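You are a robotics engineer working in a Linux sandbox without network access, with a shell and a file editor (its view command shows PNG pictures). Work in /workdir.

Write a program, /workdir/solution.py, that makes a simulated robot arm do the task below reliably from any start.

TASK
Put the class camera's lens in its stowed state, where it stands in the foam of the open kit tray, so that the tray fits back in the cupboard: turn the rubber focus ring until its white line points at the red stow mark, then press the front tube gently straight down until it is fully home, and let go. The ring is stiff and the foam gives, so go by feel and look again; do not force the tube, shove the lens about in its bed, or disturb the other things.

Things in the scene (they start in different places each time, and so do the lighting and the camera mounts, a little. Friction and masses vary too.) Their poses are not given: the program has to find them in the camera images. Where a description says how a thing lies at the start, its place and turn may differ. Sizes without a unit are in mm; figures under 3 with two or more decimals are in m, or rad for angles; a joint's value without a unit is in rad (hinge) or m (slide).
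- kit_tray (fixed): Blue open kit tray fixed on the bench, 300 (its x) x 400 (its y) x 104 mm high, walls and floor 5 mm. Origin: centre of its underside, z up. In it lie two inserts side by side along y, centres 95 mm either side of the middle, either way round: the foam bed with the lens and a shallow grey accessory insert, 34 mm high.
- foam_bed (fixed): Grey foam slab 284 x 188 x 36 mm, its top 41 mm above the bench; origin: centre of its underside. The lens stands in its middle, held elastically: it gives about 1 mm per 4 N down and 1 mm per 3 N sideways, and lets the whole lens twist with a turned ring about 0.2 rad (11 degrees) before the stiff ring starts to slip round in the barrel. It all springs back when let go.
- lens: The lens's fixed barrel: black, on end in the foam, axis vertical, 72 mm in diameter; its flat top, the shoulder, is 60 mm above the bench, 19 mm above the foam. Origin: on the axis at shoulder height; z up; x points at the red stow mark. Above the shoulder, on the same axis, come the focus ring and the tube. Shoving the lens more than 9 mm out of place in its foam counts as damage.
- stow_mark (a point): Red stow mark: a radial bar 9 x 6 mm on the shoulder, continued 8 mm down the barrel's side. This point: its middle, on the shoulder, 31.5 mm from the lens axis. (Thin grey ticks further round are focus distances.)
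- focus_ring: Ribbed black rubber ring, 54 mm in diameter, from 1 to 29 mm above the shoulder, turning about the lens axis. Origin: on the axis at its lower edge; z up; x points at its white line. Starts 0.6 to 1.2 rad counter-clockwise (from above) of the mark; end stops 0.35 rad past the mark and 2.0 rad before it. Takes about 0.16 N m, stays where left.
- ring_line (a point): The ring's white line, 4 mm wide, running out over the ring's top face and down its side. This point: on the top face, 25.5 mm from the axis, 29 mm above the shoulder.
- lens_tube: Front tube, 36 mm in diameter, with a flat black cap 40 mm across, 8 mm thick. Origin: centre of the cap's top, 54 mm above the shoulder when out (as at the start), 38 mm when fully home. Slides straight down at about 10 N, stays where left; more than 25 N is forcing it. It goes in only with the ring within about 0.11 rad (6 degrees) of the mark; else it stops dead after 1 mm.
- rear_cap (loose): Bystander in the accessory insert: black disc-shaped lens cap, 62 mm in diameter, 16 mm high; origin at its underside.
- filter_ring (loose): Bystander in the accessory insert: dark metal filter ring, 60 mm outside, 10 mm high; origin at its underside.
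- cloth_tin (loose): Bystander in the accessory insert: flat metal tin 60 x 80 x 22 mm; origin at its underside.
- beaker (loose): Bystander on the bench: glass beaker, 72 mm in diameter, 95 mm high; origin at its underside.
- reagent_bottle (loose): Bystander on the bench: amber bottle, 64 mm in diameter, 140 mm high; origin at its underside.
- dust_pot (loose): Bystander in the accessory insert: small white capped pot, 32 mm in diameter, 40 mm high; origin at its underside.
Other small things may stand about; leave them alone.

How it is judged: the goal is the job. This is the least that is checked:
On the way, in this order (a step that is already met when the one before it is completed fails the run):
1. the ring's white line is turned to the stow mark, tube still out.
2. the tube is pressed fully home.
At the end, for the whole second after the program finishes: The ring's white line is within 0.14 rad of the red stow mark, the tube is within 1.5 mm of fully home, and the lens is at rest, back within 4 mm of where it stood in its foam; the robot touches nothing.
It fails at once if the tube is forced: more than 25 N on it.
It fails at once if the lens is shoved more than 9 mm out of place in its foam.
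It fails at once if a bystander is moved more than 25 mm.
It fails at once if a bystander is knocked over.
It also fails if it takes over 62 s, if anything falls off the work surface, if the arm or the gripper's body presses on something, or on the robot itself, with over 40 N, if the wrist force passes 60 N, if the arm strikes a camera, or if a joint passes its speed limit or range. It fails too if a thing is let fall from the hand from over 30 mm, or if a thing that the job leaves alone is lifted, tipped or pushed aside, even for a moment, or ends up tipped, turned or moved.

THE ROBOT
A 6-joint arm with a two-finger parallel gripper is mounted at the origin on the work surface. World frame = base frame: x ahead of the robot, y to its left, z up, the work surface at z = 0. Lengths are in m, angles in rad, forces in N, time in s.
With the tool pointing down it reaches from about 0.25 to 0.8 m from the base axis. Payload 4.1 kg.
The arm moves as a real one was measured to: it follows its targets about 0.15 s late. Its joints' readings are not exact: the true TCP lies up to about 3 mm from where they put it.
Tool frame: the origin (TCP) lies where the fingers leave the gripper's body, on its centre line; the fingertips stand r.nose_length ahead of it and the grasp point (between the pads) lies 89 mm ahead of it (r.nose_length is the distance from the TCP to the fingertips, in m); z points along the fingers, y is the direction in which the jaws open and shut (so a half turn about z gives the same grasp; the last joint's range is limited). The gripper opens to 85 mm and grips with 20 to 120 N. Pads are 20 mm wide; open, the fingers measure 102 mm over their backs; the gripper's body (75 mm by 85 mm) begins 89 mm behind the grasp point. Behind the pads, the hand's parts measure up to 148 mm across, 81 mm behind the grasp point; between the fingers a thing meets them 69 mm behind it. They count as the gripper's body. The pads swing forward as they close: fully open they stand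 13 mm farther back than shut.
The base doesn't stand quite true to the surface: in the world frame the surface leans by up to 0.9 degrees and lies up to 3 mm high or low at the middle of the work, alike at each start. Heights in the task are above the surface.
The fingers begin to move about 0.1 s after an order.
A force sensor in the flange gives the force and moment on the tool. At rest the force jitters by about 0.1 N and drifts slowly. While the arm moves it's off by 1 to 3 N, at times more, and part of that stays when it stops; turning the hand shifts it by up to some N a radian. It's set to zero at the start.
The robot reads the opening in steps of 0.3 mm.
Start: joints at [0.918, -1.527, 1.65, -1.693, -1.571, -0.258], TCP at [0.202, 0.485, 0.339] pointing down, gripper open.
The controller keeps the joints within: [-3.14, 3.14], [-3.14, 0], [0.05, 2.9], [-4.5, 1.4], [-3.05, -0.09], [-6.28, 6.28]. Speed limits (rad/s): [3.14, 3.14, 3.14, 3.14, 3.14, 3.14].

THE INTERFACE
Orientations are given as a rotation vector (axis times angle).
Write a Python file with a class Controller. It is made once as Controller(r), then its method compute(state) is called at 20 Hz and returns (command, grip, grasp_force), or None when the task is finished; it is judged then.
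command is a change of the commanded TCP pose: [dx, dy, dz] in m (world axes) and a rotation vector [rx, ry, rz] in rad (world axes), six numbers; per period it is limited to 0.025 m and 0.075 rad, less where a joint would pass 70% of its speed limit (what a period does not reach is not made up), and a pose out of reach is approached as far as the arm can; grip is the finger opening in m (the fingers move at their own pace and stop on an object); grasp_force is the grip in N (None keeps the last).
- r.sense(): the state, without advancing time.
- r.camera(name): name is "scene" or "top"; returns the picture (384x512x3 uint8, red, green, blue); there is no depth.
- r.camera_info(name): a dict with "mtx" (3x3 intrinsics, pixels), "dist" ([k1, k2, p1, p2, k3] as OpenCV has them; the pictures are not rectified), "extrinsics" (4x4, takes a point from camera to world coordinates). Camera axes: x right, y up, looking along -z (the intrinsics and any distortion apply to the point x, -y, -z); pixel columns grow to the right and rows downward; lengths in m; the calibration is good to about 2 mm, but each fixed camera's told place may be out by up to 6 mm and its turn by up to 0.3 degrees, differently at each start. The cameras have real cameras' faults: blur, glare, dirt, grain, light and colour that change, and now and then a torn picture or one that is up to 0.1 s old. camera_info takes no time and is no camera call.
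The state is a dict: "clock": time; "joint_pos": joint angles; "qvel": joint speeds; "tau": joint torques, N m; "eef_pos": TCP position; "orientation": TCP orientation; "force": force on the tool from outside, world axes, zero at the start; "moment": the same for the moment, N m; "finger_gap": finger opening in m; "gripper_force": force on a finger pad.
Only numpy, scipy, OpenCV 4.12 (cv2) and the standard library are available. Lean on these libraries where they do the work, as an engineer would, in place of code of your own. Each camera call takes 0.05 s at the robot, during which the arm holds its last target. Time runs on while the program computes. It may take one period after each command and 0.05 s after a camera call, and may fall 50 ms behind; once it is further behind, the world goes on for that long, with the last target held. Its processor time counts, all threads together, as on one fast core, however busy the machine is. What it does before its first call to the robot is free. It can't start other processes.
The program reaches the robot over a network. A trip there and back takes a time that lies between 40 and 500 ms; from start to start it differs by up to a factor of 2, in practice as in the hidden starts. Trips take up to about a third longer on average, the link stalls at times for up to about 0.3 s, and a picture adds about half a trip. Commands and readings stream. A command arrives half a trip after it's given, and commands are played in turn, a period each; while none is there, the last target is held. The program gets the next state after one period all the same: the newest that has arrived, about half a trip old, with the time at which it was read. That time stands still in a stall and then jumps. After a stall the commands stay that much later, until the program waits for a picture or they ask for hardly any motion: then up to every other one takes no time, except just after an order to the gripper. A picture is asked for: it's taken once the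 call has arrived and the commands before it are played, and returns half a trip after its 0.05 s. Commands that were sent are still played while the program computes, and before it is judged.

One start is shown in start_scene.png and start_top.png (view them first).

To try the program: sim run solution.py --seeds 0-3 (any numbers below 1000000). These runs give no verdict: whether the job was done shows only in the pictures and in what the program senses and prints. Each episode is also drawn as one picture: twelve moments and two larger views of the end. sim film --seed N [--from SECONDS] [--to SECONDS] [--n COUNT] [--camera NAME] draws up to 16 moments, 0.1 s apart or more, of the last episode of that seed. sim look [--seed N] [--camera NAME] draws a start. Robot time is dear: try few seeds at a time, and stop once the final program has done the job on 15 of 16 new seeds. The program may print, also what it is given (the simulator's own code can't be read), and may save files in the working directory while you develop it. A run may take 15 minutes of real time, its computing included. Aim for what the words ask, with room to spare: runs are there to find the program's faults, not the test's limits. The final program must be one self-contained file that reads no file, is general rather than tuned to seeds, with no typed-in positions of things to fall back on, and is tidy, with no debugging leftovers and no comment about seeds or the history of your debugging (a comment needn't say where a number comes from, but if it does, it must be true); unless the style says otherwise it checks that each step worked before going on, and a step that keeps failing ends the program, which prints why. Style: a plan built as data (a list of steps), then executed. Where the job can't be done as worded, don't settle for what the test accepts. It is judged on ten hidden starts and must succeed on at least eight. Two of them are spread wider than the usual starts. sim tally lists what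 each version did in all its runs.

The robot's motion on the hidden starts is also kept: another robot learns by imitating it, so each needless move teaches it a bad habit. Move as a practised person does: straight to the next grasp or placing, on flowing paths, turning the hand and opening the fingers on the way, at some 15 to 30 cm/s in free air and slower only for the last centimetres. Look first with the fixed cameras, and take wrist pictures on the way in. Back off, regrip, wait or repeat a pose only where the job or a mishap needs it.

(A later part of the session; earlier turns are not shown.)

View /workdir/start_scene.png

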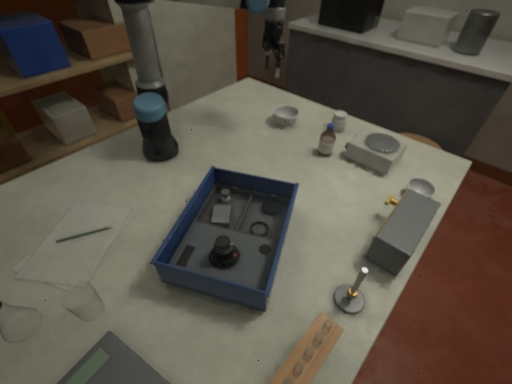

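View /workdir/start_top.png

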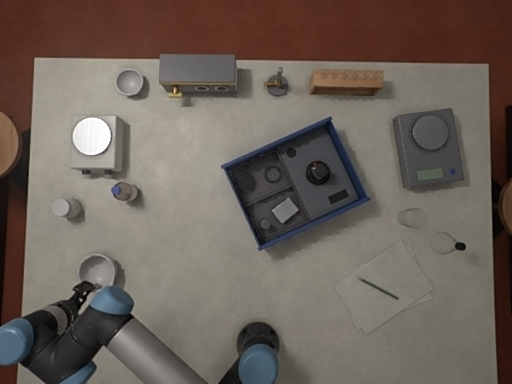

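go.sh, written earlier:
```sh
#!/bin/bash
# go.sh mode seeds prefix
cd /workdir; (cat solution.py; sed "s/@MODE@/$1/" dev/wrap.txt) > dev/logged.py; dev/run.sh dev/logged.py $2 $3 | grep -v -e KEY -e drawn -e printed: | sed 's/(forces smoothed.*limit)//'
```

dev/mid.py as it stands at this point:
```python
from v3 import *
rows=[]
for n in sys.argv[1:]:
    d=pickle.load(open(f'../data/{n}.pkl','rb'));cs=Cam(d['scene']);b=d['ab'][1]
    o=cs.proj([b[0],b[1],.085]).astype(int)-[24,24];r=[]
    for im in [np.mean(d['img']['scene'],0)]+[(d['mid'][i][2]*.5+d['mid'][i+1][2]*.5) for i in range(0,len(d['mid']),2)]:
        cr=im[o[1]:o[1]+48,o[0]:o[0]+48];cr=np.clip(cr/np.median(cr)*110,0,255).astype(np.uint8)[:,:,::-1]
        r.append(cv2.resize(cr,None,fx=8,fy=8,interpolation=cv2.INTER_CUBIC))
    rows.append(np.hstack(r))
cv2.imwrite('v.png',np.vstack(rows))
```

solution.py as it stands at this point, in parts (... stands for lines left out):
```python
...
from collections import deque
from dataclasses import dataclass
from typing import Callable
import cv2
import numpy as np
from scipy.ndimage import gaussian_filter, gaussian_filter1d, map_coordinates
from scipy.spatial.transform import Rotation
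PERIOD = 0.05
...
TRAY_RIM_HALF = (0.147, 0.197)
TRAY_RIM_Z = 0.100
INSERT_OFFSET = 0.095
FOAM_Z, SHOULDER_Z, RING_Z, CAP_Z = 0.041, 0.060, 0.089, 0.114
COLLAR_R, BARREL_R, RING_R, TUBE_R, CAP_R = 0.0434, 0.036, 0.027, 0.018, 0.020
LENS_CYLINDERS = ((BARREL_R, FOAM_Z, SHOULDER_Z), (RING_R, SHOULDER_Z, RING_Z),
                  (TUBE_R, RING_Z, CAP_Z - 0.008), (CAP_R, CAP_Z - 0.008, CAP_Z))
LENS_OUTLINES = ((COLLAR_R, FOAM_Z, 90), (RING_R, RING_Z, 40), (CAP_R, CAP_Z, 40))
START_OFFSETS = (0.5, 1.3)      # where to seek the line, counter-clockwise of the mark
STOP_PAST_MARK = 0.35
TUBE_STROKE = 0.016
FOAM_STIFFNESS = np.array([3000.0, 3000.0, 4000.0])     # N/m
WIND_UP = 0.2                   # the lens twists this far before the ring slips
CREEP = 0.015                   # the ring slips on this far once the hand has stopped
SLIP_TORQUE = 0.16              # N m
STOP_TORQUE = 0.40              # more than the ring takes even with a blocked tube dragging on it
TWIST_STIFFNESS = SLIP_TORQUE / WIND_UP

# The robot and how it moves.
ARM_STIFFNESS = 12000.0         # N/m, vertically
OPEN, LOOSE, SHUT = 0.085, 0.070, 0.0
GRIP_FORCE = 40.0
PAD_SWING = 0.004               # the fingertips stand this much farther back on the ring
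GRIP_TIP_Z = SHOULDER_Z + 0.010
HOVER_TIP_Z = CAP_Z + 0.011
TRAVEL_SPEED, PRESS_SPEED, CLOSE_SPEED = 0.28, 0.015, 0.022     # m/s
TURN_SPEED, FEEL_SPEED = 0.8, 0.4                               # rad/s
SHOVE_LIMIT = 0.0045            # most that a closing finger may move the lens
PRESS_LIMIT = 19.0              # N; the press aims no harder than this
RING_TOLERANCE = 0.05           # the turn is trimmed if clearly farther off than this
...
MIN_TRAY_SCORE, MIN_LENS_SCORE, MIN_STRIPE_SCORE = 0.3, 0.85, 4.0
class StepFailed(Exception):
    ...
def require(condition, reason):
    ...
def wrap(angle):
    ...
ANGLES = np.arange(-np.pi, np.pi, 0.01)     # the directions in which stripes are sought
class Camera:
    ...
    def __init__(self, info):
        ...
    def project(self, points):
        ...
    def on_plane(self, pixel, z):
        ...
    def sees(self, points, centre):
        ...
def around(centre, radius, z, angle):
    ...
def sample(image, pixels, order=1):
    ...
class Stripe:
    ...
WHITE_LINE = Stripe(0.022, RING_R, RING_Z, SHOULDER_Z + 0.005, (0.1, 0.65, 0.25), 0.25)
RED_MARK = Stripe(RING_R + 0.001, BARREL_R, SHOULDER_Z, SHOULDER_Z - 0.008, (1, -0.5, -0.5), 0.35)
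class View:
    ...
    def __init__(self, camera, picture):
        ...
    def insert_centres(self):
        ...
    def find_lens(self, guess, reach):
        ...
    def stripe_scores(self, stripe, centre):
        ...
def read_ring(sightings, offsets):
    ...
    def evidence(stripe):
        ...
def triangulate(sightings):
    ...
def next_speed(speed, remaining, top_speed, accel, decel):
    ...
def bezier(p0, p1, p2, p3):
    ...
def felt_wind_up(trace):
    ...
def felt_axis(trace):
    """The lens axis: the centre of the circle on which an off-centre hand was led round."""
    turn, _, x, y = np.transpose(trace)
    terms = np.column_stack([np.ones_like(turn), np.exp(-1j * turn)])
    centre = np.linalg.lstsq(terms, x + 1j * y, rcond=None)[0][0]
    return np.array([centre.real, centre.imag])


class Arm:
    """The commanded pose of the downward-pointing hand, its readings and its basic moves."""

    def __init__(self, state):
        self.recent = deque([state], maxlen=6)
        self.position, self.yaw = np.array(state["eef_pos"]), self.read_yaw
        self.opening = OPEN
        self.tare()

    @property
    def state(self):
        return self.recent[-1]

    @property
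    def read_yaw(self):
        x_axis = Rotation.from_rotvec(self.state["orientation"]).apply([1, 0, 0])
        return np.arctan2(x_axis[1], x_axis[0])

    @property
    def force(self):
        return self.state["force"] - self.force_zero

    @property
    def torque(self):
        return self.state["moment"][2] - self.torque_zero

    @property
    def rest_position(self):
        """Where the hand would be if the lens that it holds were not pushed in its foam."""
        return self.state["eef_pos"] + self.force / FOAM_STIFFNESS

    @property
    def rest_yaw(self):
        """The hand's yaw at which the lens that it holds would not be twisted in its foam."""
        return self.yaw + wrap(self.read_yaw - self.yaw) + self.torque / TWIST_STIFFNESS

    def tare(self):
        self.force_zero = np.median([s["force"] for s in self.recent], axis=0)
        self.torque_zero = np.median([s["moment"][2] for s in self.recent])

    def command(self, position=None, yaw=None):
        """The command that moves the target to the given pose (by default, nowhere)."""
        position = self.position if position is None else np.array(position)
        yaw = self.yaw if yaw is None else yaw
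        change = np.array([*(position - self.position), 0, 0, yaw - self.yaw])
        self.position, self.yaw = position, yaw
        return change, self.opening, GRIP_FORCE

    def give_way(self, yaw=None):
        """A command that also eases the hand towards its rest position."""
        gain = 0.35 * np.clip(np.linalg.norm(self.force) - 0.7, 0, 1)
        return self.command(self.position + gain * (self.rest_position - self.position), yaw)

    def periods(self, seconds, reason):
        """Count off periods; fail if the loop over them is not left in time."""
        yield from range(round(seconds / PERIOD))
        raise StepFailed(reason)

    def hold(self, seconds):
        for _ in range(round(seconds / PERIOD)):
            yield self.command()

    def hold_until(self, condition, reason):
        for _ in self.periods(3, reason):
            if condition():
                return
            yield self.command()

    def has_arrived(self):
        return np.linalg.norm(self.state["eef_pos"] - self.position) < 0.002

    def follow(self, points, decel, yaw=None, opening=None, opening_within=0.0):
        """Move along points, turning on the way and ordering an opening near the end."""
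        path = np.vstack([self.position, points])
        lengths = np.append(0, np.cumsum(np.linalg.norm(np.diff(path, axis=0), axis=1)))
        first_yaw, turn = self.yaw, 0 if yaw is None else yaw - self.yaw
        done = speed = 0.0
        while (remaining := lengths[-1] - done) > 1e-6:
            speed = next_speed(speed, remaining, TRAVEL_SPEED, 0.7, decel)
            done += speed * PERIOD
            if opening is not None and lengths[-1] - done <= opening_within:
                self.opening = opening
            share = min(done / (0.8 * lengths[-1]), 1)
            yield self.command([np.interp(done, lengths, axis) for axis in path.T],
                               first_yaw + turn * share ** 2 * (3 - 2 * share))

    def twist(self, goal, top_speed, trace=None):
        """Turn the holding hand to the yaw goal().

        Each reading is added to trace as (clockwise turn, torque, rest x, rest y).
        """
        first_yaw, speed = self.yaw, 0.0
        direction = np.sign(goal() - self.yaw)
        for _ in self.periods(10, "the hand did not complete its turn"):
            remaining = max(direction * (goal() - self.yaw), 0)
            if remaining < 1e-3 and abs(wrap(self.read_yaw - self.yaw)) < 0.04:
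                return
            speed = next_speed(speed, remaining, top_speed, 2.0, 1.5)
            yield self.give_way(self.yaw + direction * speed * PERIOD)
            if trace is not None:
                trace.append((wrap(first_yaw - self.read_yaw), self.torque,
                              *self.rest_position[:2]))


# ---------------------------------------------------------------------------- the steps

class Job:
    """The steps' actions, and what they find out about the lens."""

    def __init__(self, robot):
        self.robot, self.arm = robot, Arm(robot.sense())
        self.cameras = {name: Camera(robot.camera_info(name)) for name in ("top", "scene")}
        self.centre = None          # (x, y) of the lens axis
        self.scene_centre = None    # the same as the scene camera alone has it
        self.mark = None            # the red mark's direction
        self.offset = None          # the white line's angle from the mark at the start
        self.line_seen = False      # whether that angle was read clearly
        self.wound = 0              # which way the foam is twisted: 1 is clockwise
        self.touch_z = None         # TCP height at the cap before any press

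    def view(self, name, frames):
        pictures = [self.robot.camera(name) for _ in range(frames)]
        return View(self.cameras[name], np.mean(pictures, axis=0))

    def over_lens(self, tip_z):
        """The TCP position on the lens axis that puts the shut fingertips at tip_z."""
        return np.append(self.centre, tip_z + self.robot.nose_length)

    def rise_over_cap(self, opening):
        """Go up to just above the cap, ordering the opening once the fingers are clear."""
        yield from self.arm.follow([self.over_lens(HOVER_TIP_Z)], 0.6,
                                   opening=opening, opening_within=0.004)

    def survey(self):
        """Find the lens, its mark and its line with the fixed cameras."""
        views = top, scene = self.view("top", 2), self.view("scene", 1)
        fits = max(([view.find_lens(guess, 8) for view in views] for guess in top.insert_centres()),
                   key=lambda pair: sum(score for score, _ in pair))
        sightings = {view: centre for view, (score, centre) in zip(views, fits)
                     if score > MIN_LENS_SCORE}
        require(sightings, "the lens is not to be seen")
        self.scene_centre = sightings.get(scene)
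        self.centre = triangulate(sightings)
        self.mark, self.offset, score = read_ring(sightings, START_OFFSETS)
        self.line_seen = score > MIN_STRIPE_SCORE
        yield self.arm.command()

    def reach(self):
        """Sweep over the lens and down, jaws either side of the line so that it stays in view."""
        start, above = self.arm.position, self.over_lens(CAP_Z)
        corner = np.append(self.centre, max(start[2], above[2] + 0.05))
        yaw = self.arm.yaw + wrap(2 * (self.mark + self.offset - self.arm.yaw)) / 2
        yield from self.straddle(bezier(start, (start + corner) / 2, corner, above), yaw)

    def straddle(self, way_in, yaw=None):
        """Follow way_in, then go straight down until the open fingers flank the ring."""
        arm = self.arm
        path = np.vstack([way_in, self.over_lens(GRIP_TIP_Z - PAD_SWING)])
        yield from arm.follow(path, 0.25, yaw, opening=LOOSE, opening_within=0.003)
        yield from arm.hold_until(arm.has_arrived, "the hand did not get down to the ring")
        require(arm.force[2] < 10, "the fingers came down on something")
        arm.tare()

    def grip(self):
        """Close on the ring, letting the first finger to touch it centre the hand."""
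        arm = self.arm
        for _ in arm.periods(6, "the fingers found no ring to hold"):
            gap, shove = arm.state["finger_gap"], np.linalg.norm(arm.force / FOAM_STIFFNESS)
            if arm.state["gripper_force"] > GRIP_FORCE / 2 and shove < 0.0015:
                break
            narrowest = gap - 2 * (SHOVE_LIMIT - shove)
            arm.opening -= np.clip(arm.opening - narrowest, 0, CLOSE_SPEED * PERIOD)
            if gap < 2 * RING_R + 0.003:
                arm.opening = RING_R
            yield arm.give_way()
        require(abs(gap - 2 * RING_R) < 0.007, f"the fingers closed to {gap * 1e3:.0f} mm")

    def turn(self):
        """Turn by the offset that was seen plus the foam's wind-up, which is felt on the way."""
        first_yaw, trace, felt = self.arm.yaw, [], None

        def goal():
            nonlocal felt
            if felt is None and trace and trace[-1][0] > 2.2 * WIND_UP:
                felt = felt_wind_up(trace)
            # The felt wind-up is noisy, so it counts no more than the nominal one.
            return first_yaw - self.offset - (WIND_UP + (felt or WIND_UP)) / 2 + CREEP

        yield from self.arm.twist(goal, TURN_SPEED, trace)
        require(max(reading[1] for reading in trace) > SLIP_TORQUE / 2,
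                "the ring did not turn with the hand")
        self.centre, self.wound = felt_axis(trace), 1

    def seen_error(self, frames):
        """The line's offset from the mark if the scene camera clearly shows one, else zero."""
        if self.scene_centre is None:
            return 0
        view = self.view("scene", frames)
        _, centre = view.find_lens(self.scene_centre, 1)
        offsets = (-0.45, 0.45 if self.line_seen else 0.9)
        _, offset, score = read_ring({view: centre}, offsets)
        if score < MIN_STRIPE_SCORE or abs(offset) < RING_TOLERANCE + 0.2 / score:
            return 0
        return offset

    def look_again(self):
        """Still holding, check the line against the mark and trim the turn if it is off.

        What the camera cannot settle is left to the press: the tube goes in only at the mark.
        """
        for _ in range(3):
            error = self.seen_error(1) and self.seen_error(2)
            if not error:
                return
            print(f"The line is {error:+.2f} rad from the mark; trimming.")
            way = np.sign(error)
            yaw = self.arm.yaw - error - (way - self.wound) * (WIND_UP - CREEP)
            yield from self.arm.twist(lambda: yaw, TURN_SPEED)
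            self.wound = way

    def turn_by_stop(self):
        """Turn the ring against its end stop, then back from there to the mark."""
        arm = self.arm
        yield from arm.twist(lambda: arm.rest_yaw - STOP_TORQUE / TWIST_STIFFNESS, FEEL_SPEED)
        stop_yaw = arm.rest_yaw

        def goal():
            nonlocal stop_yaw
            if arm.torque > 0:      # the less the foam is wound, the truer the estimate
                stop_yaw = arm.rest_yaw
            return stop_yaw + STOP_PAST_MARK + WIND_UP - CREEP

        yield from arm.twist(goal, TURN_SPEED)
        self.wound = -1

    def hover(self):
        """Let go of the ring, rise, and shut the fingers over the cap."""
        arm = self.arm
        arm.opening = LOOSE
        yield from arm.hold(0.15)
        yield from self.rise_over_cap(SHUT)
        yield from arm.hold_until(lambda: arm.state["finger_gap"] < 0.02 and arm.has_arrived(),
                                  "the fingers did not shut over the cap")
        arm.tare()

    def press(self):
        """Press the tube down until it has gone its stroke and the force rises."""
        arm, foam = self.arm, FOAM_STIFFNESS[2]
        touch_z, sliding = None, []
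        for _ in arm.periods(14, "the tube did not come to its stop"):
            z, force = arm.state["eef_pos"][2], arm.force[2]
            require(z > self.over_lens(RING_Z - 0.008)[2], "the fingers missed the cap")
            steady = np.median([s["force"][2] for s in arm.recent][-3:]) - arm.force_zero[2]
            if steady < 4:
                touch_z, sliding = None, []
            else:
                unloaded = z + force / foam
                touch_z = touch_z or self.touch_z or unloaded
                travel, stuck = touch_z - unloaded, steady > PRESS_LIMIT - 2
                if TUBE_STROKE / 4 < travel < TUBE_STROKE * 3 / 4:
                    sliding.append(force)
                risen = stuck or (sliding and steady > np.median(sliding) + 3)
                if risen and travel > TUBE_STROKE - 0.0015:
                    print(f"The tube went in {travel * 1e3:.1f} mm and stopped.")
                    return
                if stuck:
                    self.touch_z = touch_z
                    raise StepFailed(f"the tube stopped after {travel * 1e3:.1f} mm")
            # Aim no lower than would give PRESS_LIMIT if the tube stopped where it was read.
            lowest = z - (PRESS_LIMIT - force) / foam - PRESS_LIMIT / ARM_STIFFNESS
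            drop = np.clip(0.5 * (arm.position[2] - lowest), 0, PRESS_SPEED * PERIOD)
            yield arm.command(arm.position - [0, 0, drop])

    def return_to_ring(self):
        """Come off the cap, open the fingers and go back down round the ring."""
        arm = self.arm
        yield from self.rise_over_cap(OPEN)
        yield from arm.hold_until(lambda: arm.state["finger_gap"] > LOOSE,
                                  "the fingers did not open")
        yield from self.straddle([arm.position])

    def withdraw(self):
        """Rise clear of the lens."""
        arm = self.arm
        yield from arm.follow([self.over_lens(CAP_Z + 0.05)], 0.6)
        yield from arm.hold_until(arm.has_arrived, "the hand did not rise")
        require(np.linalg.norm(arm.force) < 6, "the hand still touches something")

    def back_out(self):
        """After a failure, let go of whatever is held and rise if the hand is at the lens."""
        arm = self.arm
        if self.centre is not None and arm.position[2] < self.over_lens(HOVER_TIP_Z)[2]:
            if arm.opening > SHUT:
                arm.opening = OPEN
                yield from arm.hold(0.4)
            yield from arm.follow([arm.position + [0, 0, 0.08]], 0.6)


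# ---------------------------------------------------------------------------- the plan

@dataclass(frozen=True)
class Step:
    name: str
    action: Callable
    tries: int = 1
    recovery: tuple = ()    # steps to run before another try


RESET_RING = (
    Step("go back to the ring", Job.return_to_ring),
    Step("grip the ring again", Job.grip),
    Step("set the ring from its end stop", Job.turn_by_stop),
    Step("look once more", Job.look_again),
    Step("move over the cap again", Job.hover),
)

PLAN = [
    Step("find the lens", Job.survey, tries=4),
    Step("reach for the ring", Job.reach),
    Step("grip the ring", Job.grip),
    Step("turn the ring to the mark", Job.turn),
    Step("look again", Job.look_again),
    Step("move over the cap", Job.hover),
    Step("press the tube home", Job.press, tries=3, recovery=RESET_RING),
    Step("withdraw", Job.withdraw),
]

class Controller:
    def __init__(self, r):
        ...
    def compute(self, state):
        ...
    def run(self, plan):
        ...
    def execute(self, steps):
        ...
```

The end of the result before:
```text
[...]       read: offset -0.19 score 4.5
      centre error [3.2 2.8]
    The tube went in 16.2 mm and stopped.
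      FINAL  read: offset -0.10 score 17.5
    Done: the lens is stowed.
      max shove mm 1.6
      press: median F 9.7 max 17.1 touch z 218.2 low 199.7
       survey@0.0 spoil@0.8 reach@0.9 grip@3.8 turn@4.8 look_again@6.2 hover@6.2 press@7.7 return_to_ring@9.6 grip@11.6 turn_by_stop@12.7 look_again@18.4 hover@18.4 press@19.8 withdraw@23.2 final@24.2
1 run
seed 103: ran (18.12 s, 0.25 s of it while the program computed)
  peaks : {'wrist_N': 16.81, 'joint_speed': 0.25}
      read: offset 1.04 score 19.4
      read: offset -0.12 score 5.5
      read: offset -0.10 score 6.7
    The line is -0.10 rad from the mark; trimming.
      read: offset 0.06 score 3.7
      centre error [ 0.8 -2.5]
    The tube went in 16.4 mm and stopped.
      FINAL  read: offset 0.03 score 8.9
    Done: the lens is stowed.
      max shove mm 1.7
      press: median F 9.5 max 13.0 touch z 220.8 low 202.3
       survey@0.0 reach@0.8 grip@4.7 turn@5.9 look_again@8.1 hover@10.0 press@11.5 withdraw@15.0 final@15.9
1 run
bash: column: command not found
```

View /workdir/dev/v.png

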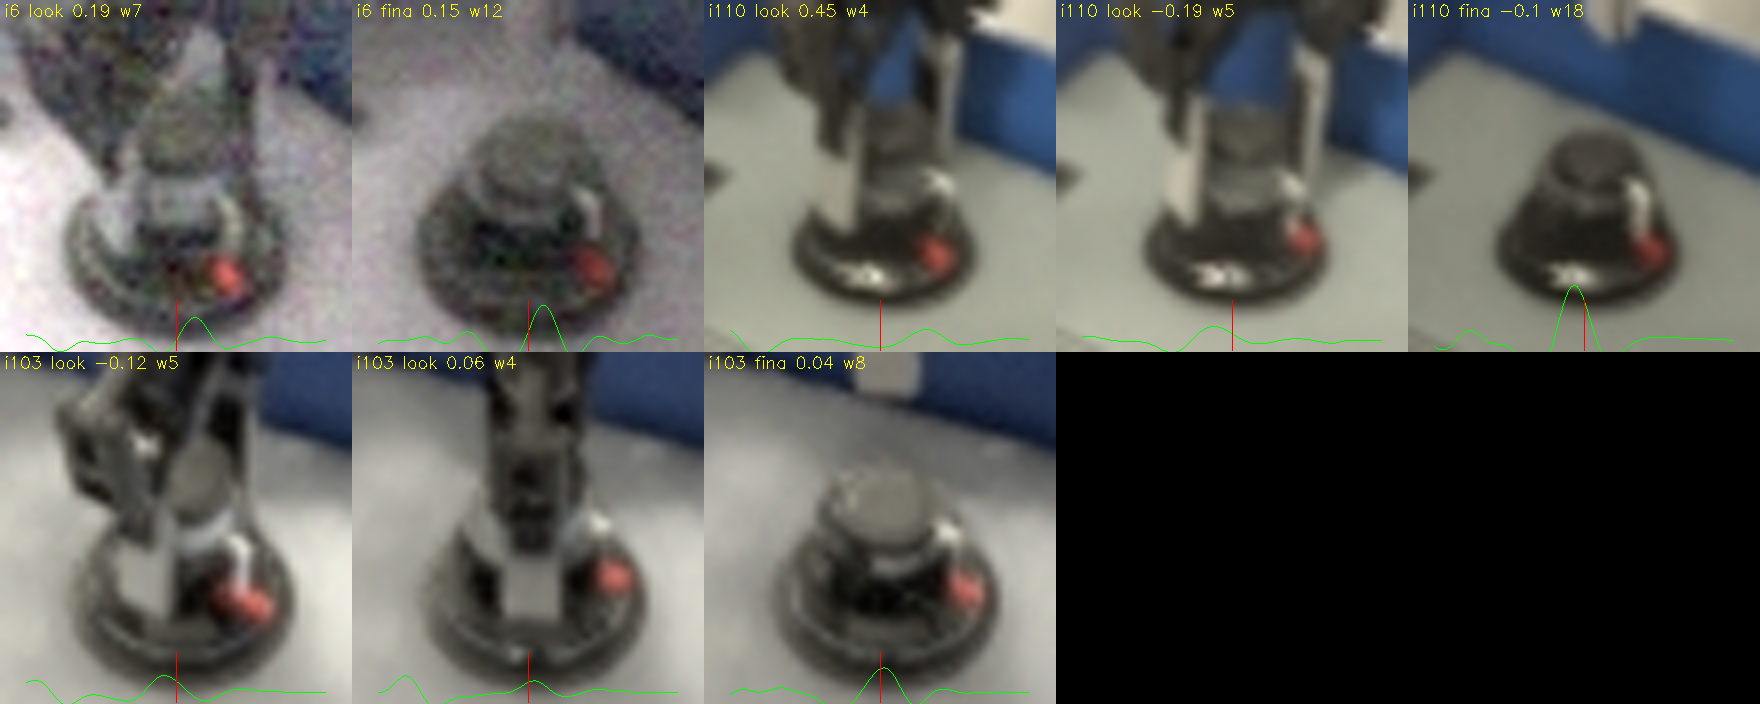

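```bash
cd /workdir; python3 - <<'E'
t=open('/workdir/solution.py').read()
def rep(a,b):
    global t
    assert t.count(a)==1,a
    t=t.replace(a,b)
def between(a,b,new):
    global t
    i=t.index(a);j=t.index(b,i);t=t[:i]+new+t[j:]
rep("SLIP_TORQUE = 0.16 ","DRAG = 0.04                     # extra wind-up allowed for a blocked tube dragging on the ring\nSLIP_TORQUE = 0.16 ")
rep("# more than the ring takes even with a blocked tube dragging on it","# more than the ring takes to turn, even with that drag")
rep("STOP_PAST_MARK = 0.35\n","STOP_PAST_MARK = 0.35\nRING_WINDOW = 0.11              # the tube goes in with the line this near the mark\n")
rep("STOP_PAST_MARK + WIND_UP - CREEP","STOP_PAST_MARK + WIND_UP + DRAG")
between("    def seen_error","    def turn_by_stop",'''    def line_offset(self, frames):
        """The line's offset from the mark in the scene camera, and how far out that may be."""
        if self.scene_centre is None:
            return 0, np.inf
        view = self.view("scene", frames)
        _, centre = view.find_lens(self.scene_centre, 1)
        _, offset, score = read_ring({view: centre}, (-0.45, 0.45 if self.line_seen else 0.9))
        return offset, 0.2 / score if score > MIN_STRIPE_SCORE else np.inf

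    def look_again(self):
        """Still holding, check the line against the mark and trim the turn if it is off.

        What the camera cannot settle is left to the press: the tube goes in only near the mark.
        """
        for _ in range(3):
            for frames in (1, 2):
                offset, doubt = self.line_offset(frames)
                if abs(offset) < RING_TOLERANCE + doubt:
                    return
            print(f"The line is {offset:+.2f} rad from the mark; trimming.")
            way = np.sign(offset)
            yaw = self.arm.yaw - offset - (way - self.wound) * (WIND_UP - CREEP)
            yield from self.arm.twist(lambda: yaw, TURN_SPEED)
            self.wound = way

''')
rep('''    def back_out(self):''','''    def inspect(self):
        """With the hand clear, check that the line stands at the mark."""
        offset, doubt = self.line_offset(1)
        report = f"the line is {offset:+.2f} rad from the mark"
        require(abs(offset) < RING_WINDOW + doubt, report)
        print(f"At the end {report}." if np.isfinite(doubt) else "The line cannot be made out.")
        yield self.arm.command()

    def back_out(self):''')
rep('''    Step("withdraw", Job.withdraw),
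''','''    Step("withdraw", Job.withdraw),
    Step("confirm the ring", Job.inspect, tries=2),
''')
open('/workdir/solution.py','w').write(t)
w=open('/workdir/dev/wrap.txt').read()
w=w.replace("Job.seen_error=(lambda f:lambda s,n:f(s,n)*0)(Job.seen_error)","Job.line_offset=(lambda f:lambda s,n:(f(s,n)[0],np.inf))(Job.line_offset)")
open('/workdir/dev/wrap.txt','w').write(w)
E
awk 'length>100' solution.py; cd dev; ./go.sh ang:-0.45,blind:1 110 i;  ./go.sh ang:0.3,blind:1 12 i; python3 -c "
import pickle
for n in('i110','i12'): print(max(abs(l[11]) for l in pickle.load(open(f'../data/{n}.pkl','rb'))['log']))"
```

```text
seed 110: ran (26.69 s, 0.22 s of it while the program computed)
  peaks : {'wrist_N': 17.8, 'joint_speed': 0.25}
      read: offset 0.97 score 6.9
      read: offset 0.45 score 3.5
      centre error [3.2 2.8]
    Trying again to press the tube home: the tube stopped after 2.1 mm
      read: offset -0.11 score 4.1
      centre error [3.2 2.8]
    The tube went in 16.2 mm and stopped.
      read: offset -0.09 score 17.1
    The line cannot be made out.
      FINAL  read: offset -0.08 score 18.6
    Done: the lens is stowed.
      max shove mm 1.6
      press: median F 9.5 max 17.1 touch z 218.2 low 200.0
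       survey@0.0 spoil@0.8 reach@0.9 grip@3.8 turn@4.8 look_again@6.2 hover@6.2 press@7.7 return_to_ring@9.6 grip@11.6 turn_by_stop@12.7 look_again@18.4 hover@18.4 press@19.9 withdraw@23.4 inspect@24.3 final@24.6
1 run
seed 12: ran (27.06 s, 0.28 s of it while the program computed)
  peaks : {'wrist_N': 18.43, 'joint_speed': 0.25}
      read: offset 1.19 score 29.1
      read: offset -0.31 score 44.5
      centre error [-1.6 -1.5]
    Trying again to press the tube home: the tube stopped after 2.2 mm
      read: offset -0.03 score 11.2
      centre error [-1.6 -1.5]
    The tube went in 16.6 mm and stopped.
      read: offset 0.00 score 79.0
    The line cannot be made out.
      FINAL  read: offset -0.01 score 76.8
    Done: the lens is stowed.
      max shove mm 2.1
      press: median F 9.8 max 17.9 touch z 219.1 low 200.1
       survey@0.0 spoil@1.0 reach@1.0 grip@4.5 turn@6.0 look_again@8.8 hover@8.8 press@10.2 return_to_ring@12.2 grip@14.1 turn_by_stop@15.2 look_again@18.8 hover@18.8 press@20.2 withdraw@23.6 inspect@24.6 final@24.8
1 run
0.39217277639131587
0.3891767195126498
```

```bash
cd /workdir; sim run solution.py --seeds 200-207 | sed 's/(forces smoothed.*limit)//' | grep -v -e printed: -e drawn; sim run solution.py --seeds 208-215 | sed 's/(forces smoothed.*limit)//' | grep -v -e printed: -e drawn; ls -t pics | head -16
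```

```text
seed 200: ran (14.91 s, 0.29 s of it while the program computed)
  peaks : {'wrist_N': 16.95, 'joint_speed': 0.25}
    The tube went in 16.6 mm and stopped.
    At the end the line is -0.01 rad from the mark.
    Done: the lens is stowed.
seed 201: ran (15.57 s, 0.27 s of it while the program computed)
  peaks : {'wrist_N': 16.18, 'joint_speed': 0.25}
    The tube went in 16.2 mm and stopped.
    At the end the line is +0.00 rad from the mark.
    Done: the lens is stowed.
seed 202: ran (16.24 s, 0.28 s of it while the program computed)
  peaks : {'wrist_N': 17.51, 'joint_speed': 0.26}
    The tube went in 16.3 mm and stopped.
    At the end the line is +0.03 rad from the mark.
    Done: the lens is stowed.
seed 203: ran (17.67 s, 0.28 s of it while the program computed)
  peaks : {'wrist_N': 17.68, 'joint_speed': 0.25}
    The tube went in 16.2 mm and stopped.
    At the end the line is -0.03 rad from the mark.
    Done: the lens is stowed.
seed 204: ran (17.37 s, 0.28 s of it while the program computed)
  peaks : {'wrist_N': 16.42, 'joint_speed': 0.25}
    The tube went in 16.2 mm and stopped.
    At the end the line is +0.00 rad from the mark.
    Done: the lens is stowed.
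seed 205: ran (16.38 s, 0.28 s of it while the program computed)
  peaks : {'wrist_N': 17.21, 'joint_speed': 0.25}
    The tube went in 16.5 mm and stopped.
    At the end the line is -0.01 rad from the mark.
    Done: the lens is stowed.
seed 206: ran (16.9 s, 0.27 s of it while the program computed)
  peaks : {'wrist_N': 16.34, 'joint_speed': 0.25}
    The tube went in 16.4 mm and stopped.
    At the end the line is -0.03 rad from the mark.
    Done: the lens is stowed.
seed 207: ran (15.56 s, 0.28 s of it while the program computed)
  peaks : {'wrist_N': 17.3, 'joint_speed': 0.25}
    The tube went in 16.4 mm and stopped.
    At the end the line is +0.02 rad from the mark.
    Done: the lens is stowed.
8 run
seed 208: ran (16.12 s, 0.29 s of it while the program computed)
  peaks : {'wrist_N': 16.26, 'joint_speed': 0.25}
    The tube went in 16.3 mm and stopped.
    At the end the line is -0.01 rad from the mark.
    Done: the lens is stowed.
seed 209: ran (17.32 s, 0.28 s of it while the program computed)
  peaks : {'wrist_N': 17.28, 'joint_speed': 0.25}
    The tube went in 16.4 mm and stopped.
    At the end the line is -0.02 rad from the mark.
    Done: the lens is stowed.
seed 210: ran (16.5 s, 0.28 s of it while the program computed)
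  peaks : {'wrist_N': 17.58, 'joint_speed': 0.25}
    The tube went in 16.3 mm and stopped.
    At the end the line is +0.01 rad from the mark.
    Done: the lens is stowed.
seed 211: ran (16.63 s, 0.29 s of it while the program computed)
  peaks : {'wrist_N': 16.91, 'joint_speed': 0.25}
    The tube went in 16.2 mm and stopped.
    At the end the line is -0.10 rad from the mark.
    Done: the lens is stowed.
seed 212: ran (14.81 s, 0.28 s of it while the program computed)
  peaks : {'wrist_N': 16.53, 'joint_speed': 0.25}
    The tube went in 16.2 mm and stopped.
    At the end the line is +0.00 rad from the mark.
    Done: the lens is stowed.
seed 213: ran (15.67 s, 0.3 s of it while the program computed)
  peaks : {'wrist_N': 16.82, 'joint_speed': 0.25}
    The tube went in 16.2 mm and stopped.
    At the end the line is -0.03 rad from the mark.
    Done: the lens is stowed.
seed 214: ran (14.87 s, 0.28 s of it while the program computed)
  peaks : {'wrist_N': 16.84, 'joint_speed': 0.25}
    The tube went in 16.4 mm and stopped.
    At the end the line is -0.01 rad from the mark.
    Done: the lens is stowed.
seed 215: ran (15.93 s, 0.28 s of it while the program computed)
  peaks : {'wrist_N': 17.24, 'joint_speed': 0.25}
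    The tube went in 16.3 mm and stopped.
    At the end the line is +0.00 rad from the mark.
    Done: the lens is stowed.
8 run
film_72_215.png
film_72_214.png
film_72_213.png
film_72_212.png
film_72_211.png
film_72_210.png
film_72_209.png
film_72_208.png
film_64_207.png
film_64_206.png
film_64_205.png
film_64_204.png
film_64_203.png
film_64_202.png
film_64_201.png
film_64_200.png
```

```bash
cd /workdir; python3 - <<'E'
import cv2,glob,numpy as np
T=[]
for f in sorted(glob.glob('pics/film_*_2[01][0-9].png'),key=lambda s:s[-7:]):
    a=cv2.imread(f)[675:,600:];b=a.astype(int);red=b[...,2]-np.maximum(b[...,0],b[...,1])
    m=(b[...,0]-b[...,2]>35).astype(np.uint8);m[:170]=0;n,l,st,_=cv2.connectedComponentsWithStats(m);x,y,w,h,_=st[1+st[1:,4].argmax()]
    r=red[y:y+h,x:x+w].astype(np.float32);r=cv2.GaussianBlur(r,(0,0),1);r[:,-15:]=0;_,_,_,(u,v)=cv2.minMaxLoc(r);u+=x;v+=y
    c=cv2.resize(np.clip(a[v-42:v+18,u-38:u+22]*1.5,0,255).astype(np.uint8),None,fx=6,fy=6,interpolation=cv2.INTER_CUBIC);cv2.putText(c,f[-7:-4],(4,20),0,.7,(0,255,255),2);T.append(c)
cv2.imwrite('dev/v.png',np.vstack([np.hstack(T[i:i+4]) for i in range(0,16,4)]))
E
sim tally; python3 -m pyflakes solution.py 2>&1 | head -3; grep -n -i "seed\|pickle\|open(" solution.py; wc -l solution.py
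```

View /workdir/dev/v.png

View /workdir/pics/film_72_211.png

```text
versions 1-9: 30 runs
version 10, solution.py: 16 runs, on seeds 100-115; peak wrist force 19 N, highest fall 0 mm, largest shift of a thing to be left alone 0 mm
version 11, dev/logged.py: 1 runs, on seeds 110; peak wrist force 18 N, highest fall 0 mm, largest shift of a thing to be left alone 0 mm
version 12, dev/logged.py: 1 runs, on seeds 110; peak wrist force 17 N, highest fall 0 mm, largest shift of a thing to be left alone 0 mm
version 13, dev/logged.py: 1 runs, on seeds 110; peak wrist force 18 N, highest fall 0 mm, largest shift of a thing to be left alone 0 mm
version 14, dev/logged.py: 1 runs, on seeds 15; peak wrist force 18 N, highest fall 0 mm, largest shift of a thing to be left alone 0 mm
version 15, dev/logged.py: 1 runs, on seeds 6; peak wrist force 17 N, highest fall 0 mm, largest shift of a thing to be left alone 0 mm
version 16, dev/logged.py: 1 runs, on seeds 6; peak wrist force 17 N, highest fall 0 mm, largest shift of a thing to be left alone 0 mm
version 17, dev/logged.py: 1 runs, on seeds 110; peak wrist force 18 N, highest fall 0 mm, largest shift of a thing to be left alone 0 mm
version 18, dev/logged.py: 1 runs, on seeds 103; peak wrist force 17 N, highest fall 0 mm, largest shift of a thing to be left alone 0 mm
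version 19, dev/logged.py: 1 runs, on seeds 110; peak wrist force 18 N, highest fall 0 mm, largest shift of a thing to be left alone 0 mm
version 20, dev/logged.py: 1 runs, on seeds 12; peak wrist force 18 N, highest fall 0 mm, largest shift of a thing to be left alone 0 mm
version 21, solution.py as it stands: 16 runs, on seeds 200-215; peak wrist force 18 N, highest fall 0 mm, largest shift of a thing to be left alone 0 mm
635 solution.py
```

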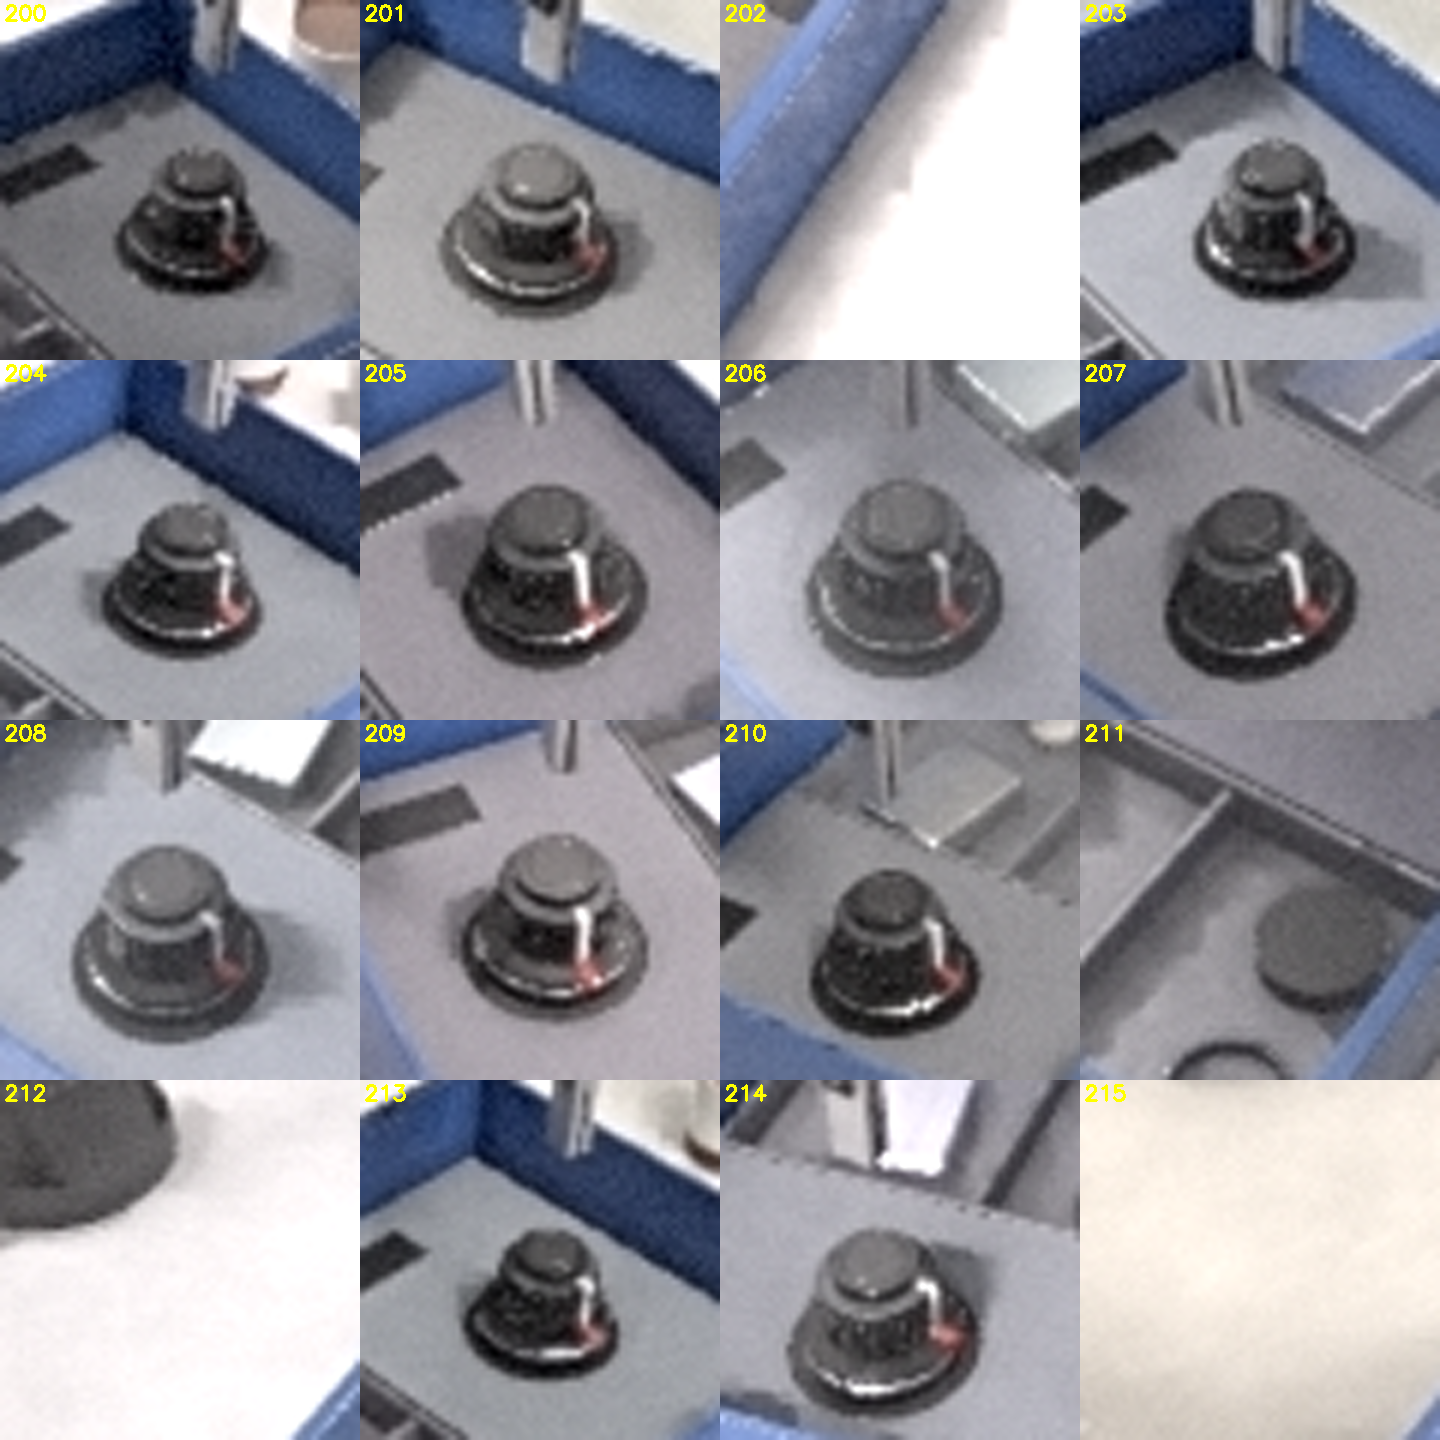

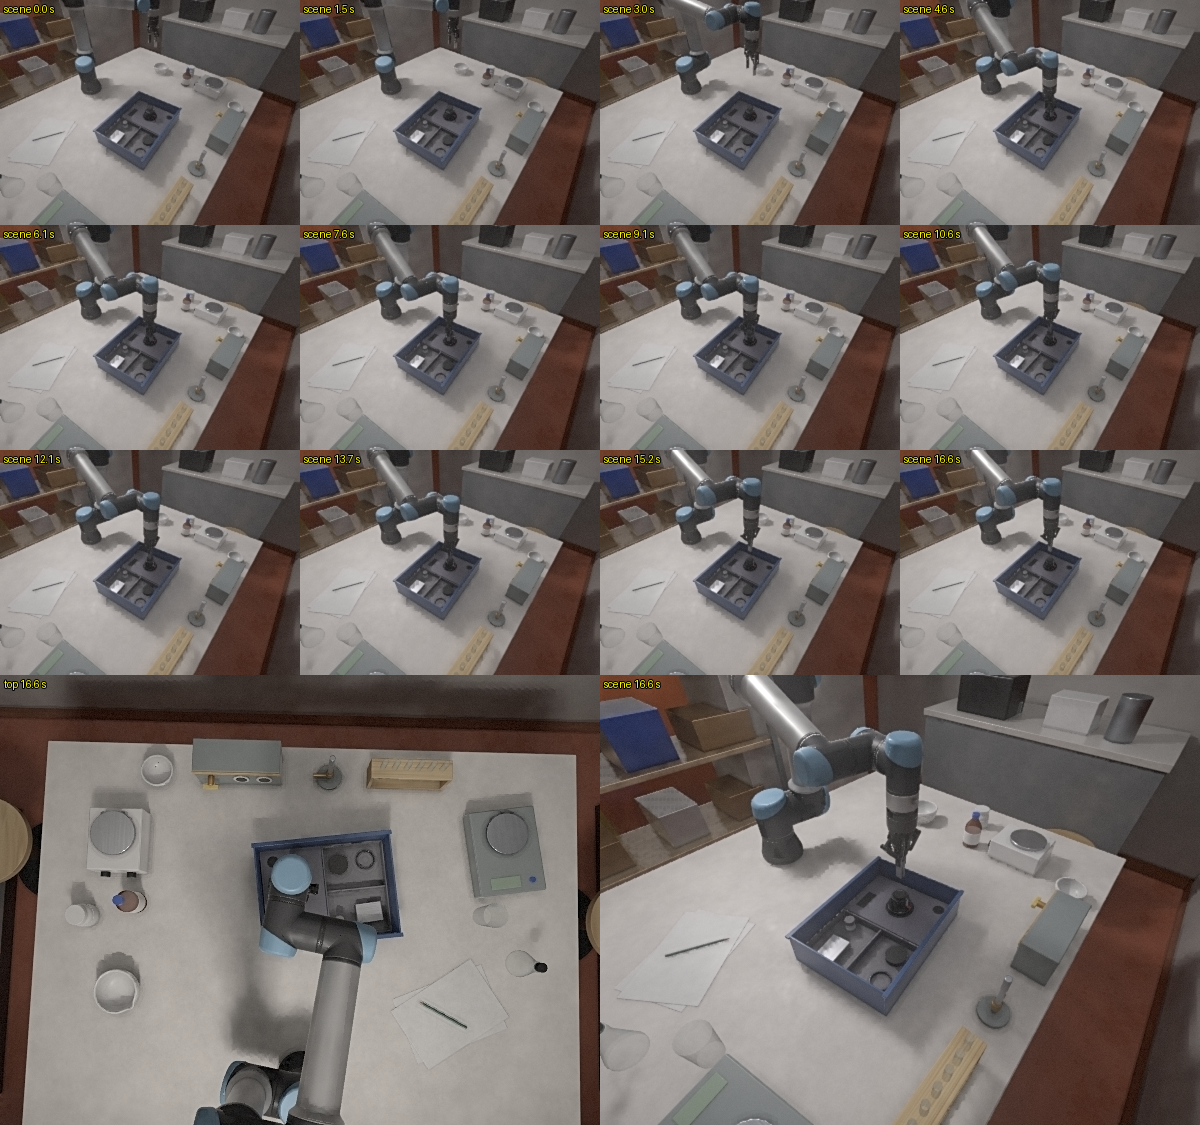

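```bash
cd /workdir/dev; ./go.sh none 211 j; python3 - <<'E'
import sys,pickle,numpy as np,cv2
sys.path.insert(0,'/workdir');import solution as S
d=pickle.load(open('../data/j211.pkl','rb'));T=[];print(d['notes']['mark'],d['notes']['offset'])
P=d['pics'];top=S.View(S.Camera(d['top']),np.mean([P[0][3],P[1][3]],0));sc=S.View(S.Camera(d['scene']),P[2][3])
a,b=top.insert_centres();print('tray yaw',np.arctan2(*(a-b)[::-1])-np.pi/2)
for v in(top,sc):s,c=v.find_lens(d['notes']['c0'],8);print(round(s,2),np.round(S.read_ring({v:c},(.5,1.3)),2))
for nm,ph,i,im in P[1:5]:
    cam=S.Camera(d[nm]);o=cam.project([*d['notes']['c0'],.08]).astype(int)-[22,22]
    cr=im[o[1]:o[1]+44,o[0]:o[0]+44];cr=np.clip(cr/np.median(cr)*120,0,255).astype(np.uint8)[:,:,::-1];T.append(cv2.resize(cr,(420,420),interpolation=cv2.INTER_CUBIC))
U=[]
for f in('64_202','72_211','72_212','72_215'):
    a=cv2.imread(f'../pics/film_{f}.png')[675:,600:];U.append(cv2.resize(np.clip(a[180:340,220:380]*1.5,0,255).astype(np.uint8),(420,420),interpolation=cv2.INTER_CUBIC))
cv2.imwrite('v.png',np.vstack([np.hstack(T),np.hstack(U)]))
E
```

View /workdir/dev/v.png

```text
seed 211: ran (17.67 s, 0.28 s of it while the program computed)
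  peaks : {'wrist_N': 17.05, 'joint_speed': 0.25}
      read: offset 1.06 score 27.7
      read: offset -0.07 score 8.9
      centre error [4.6 2.1]
    The tube went in 16.1 mm and stopped.
      read: offset -0.09 score 19.6
    At the end the line is -0.09 rad from the mark.
      FINAL  read: offset -0.08 score 22.5
    Done: the lens is stowed.
      max shove mm 2.8
      press: median F 9.0 max 12.2 touch z 219.2 low 201.1
       survey@0.0 reach@1.0 grip@4.5 turn@6.0 look_again@8.3 hover@8.3 press@10.0 withdraw@14.1 inspect@15.1 final@15.4
1 run
0.08840734641013803 1.0599999999999774
tray yaw 0.12000000000000055
1.98 [0.08 1.07 4.47]
1.6 [0.08 1.02 6.22]
```

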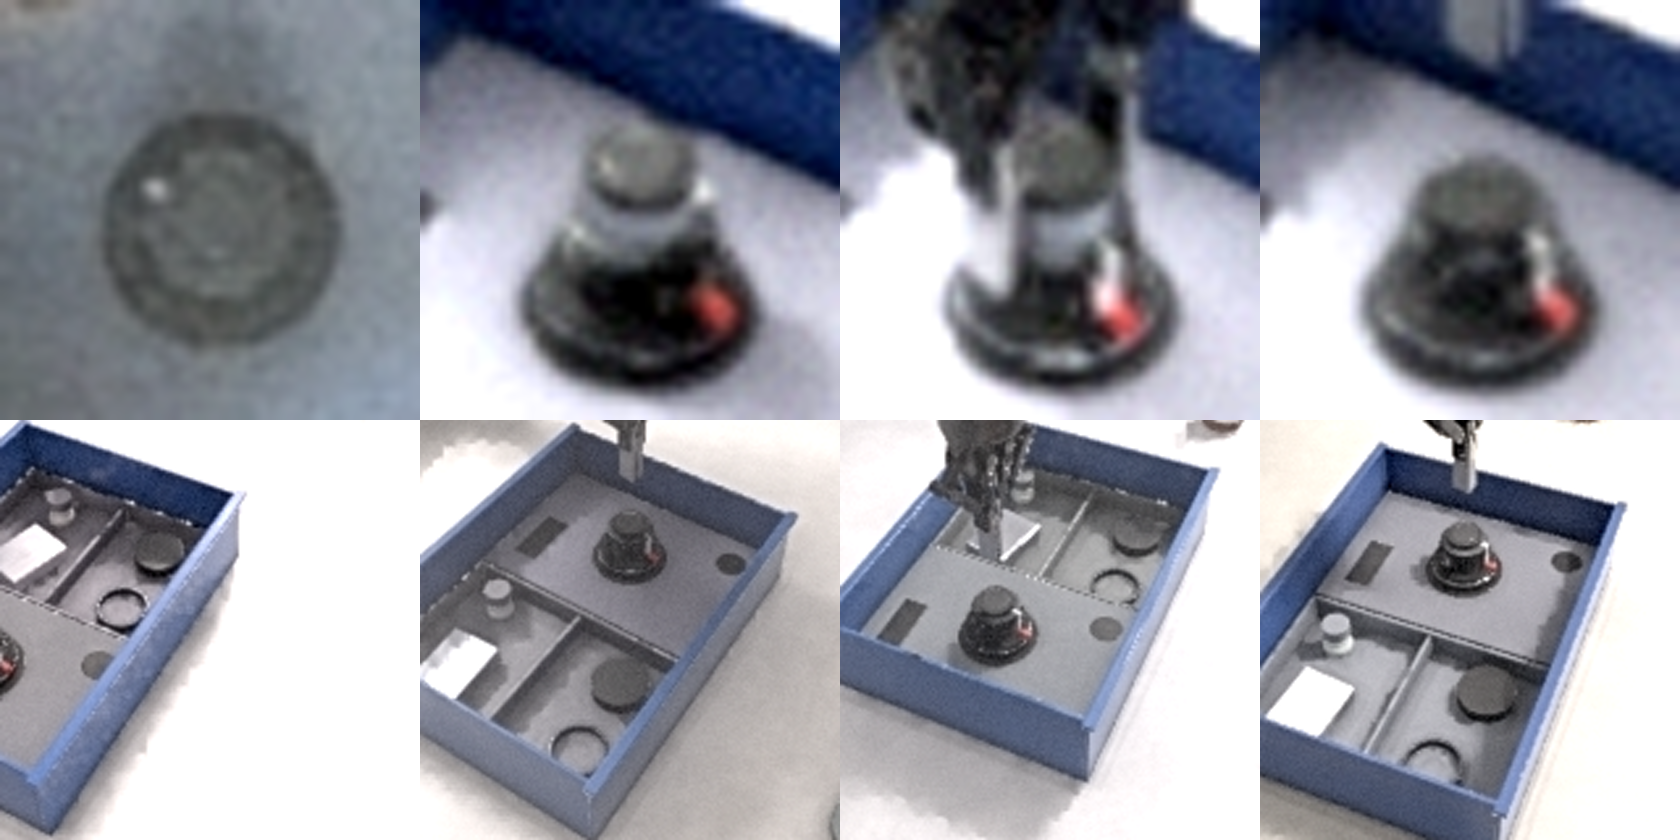

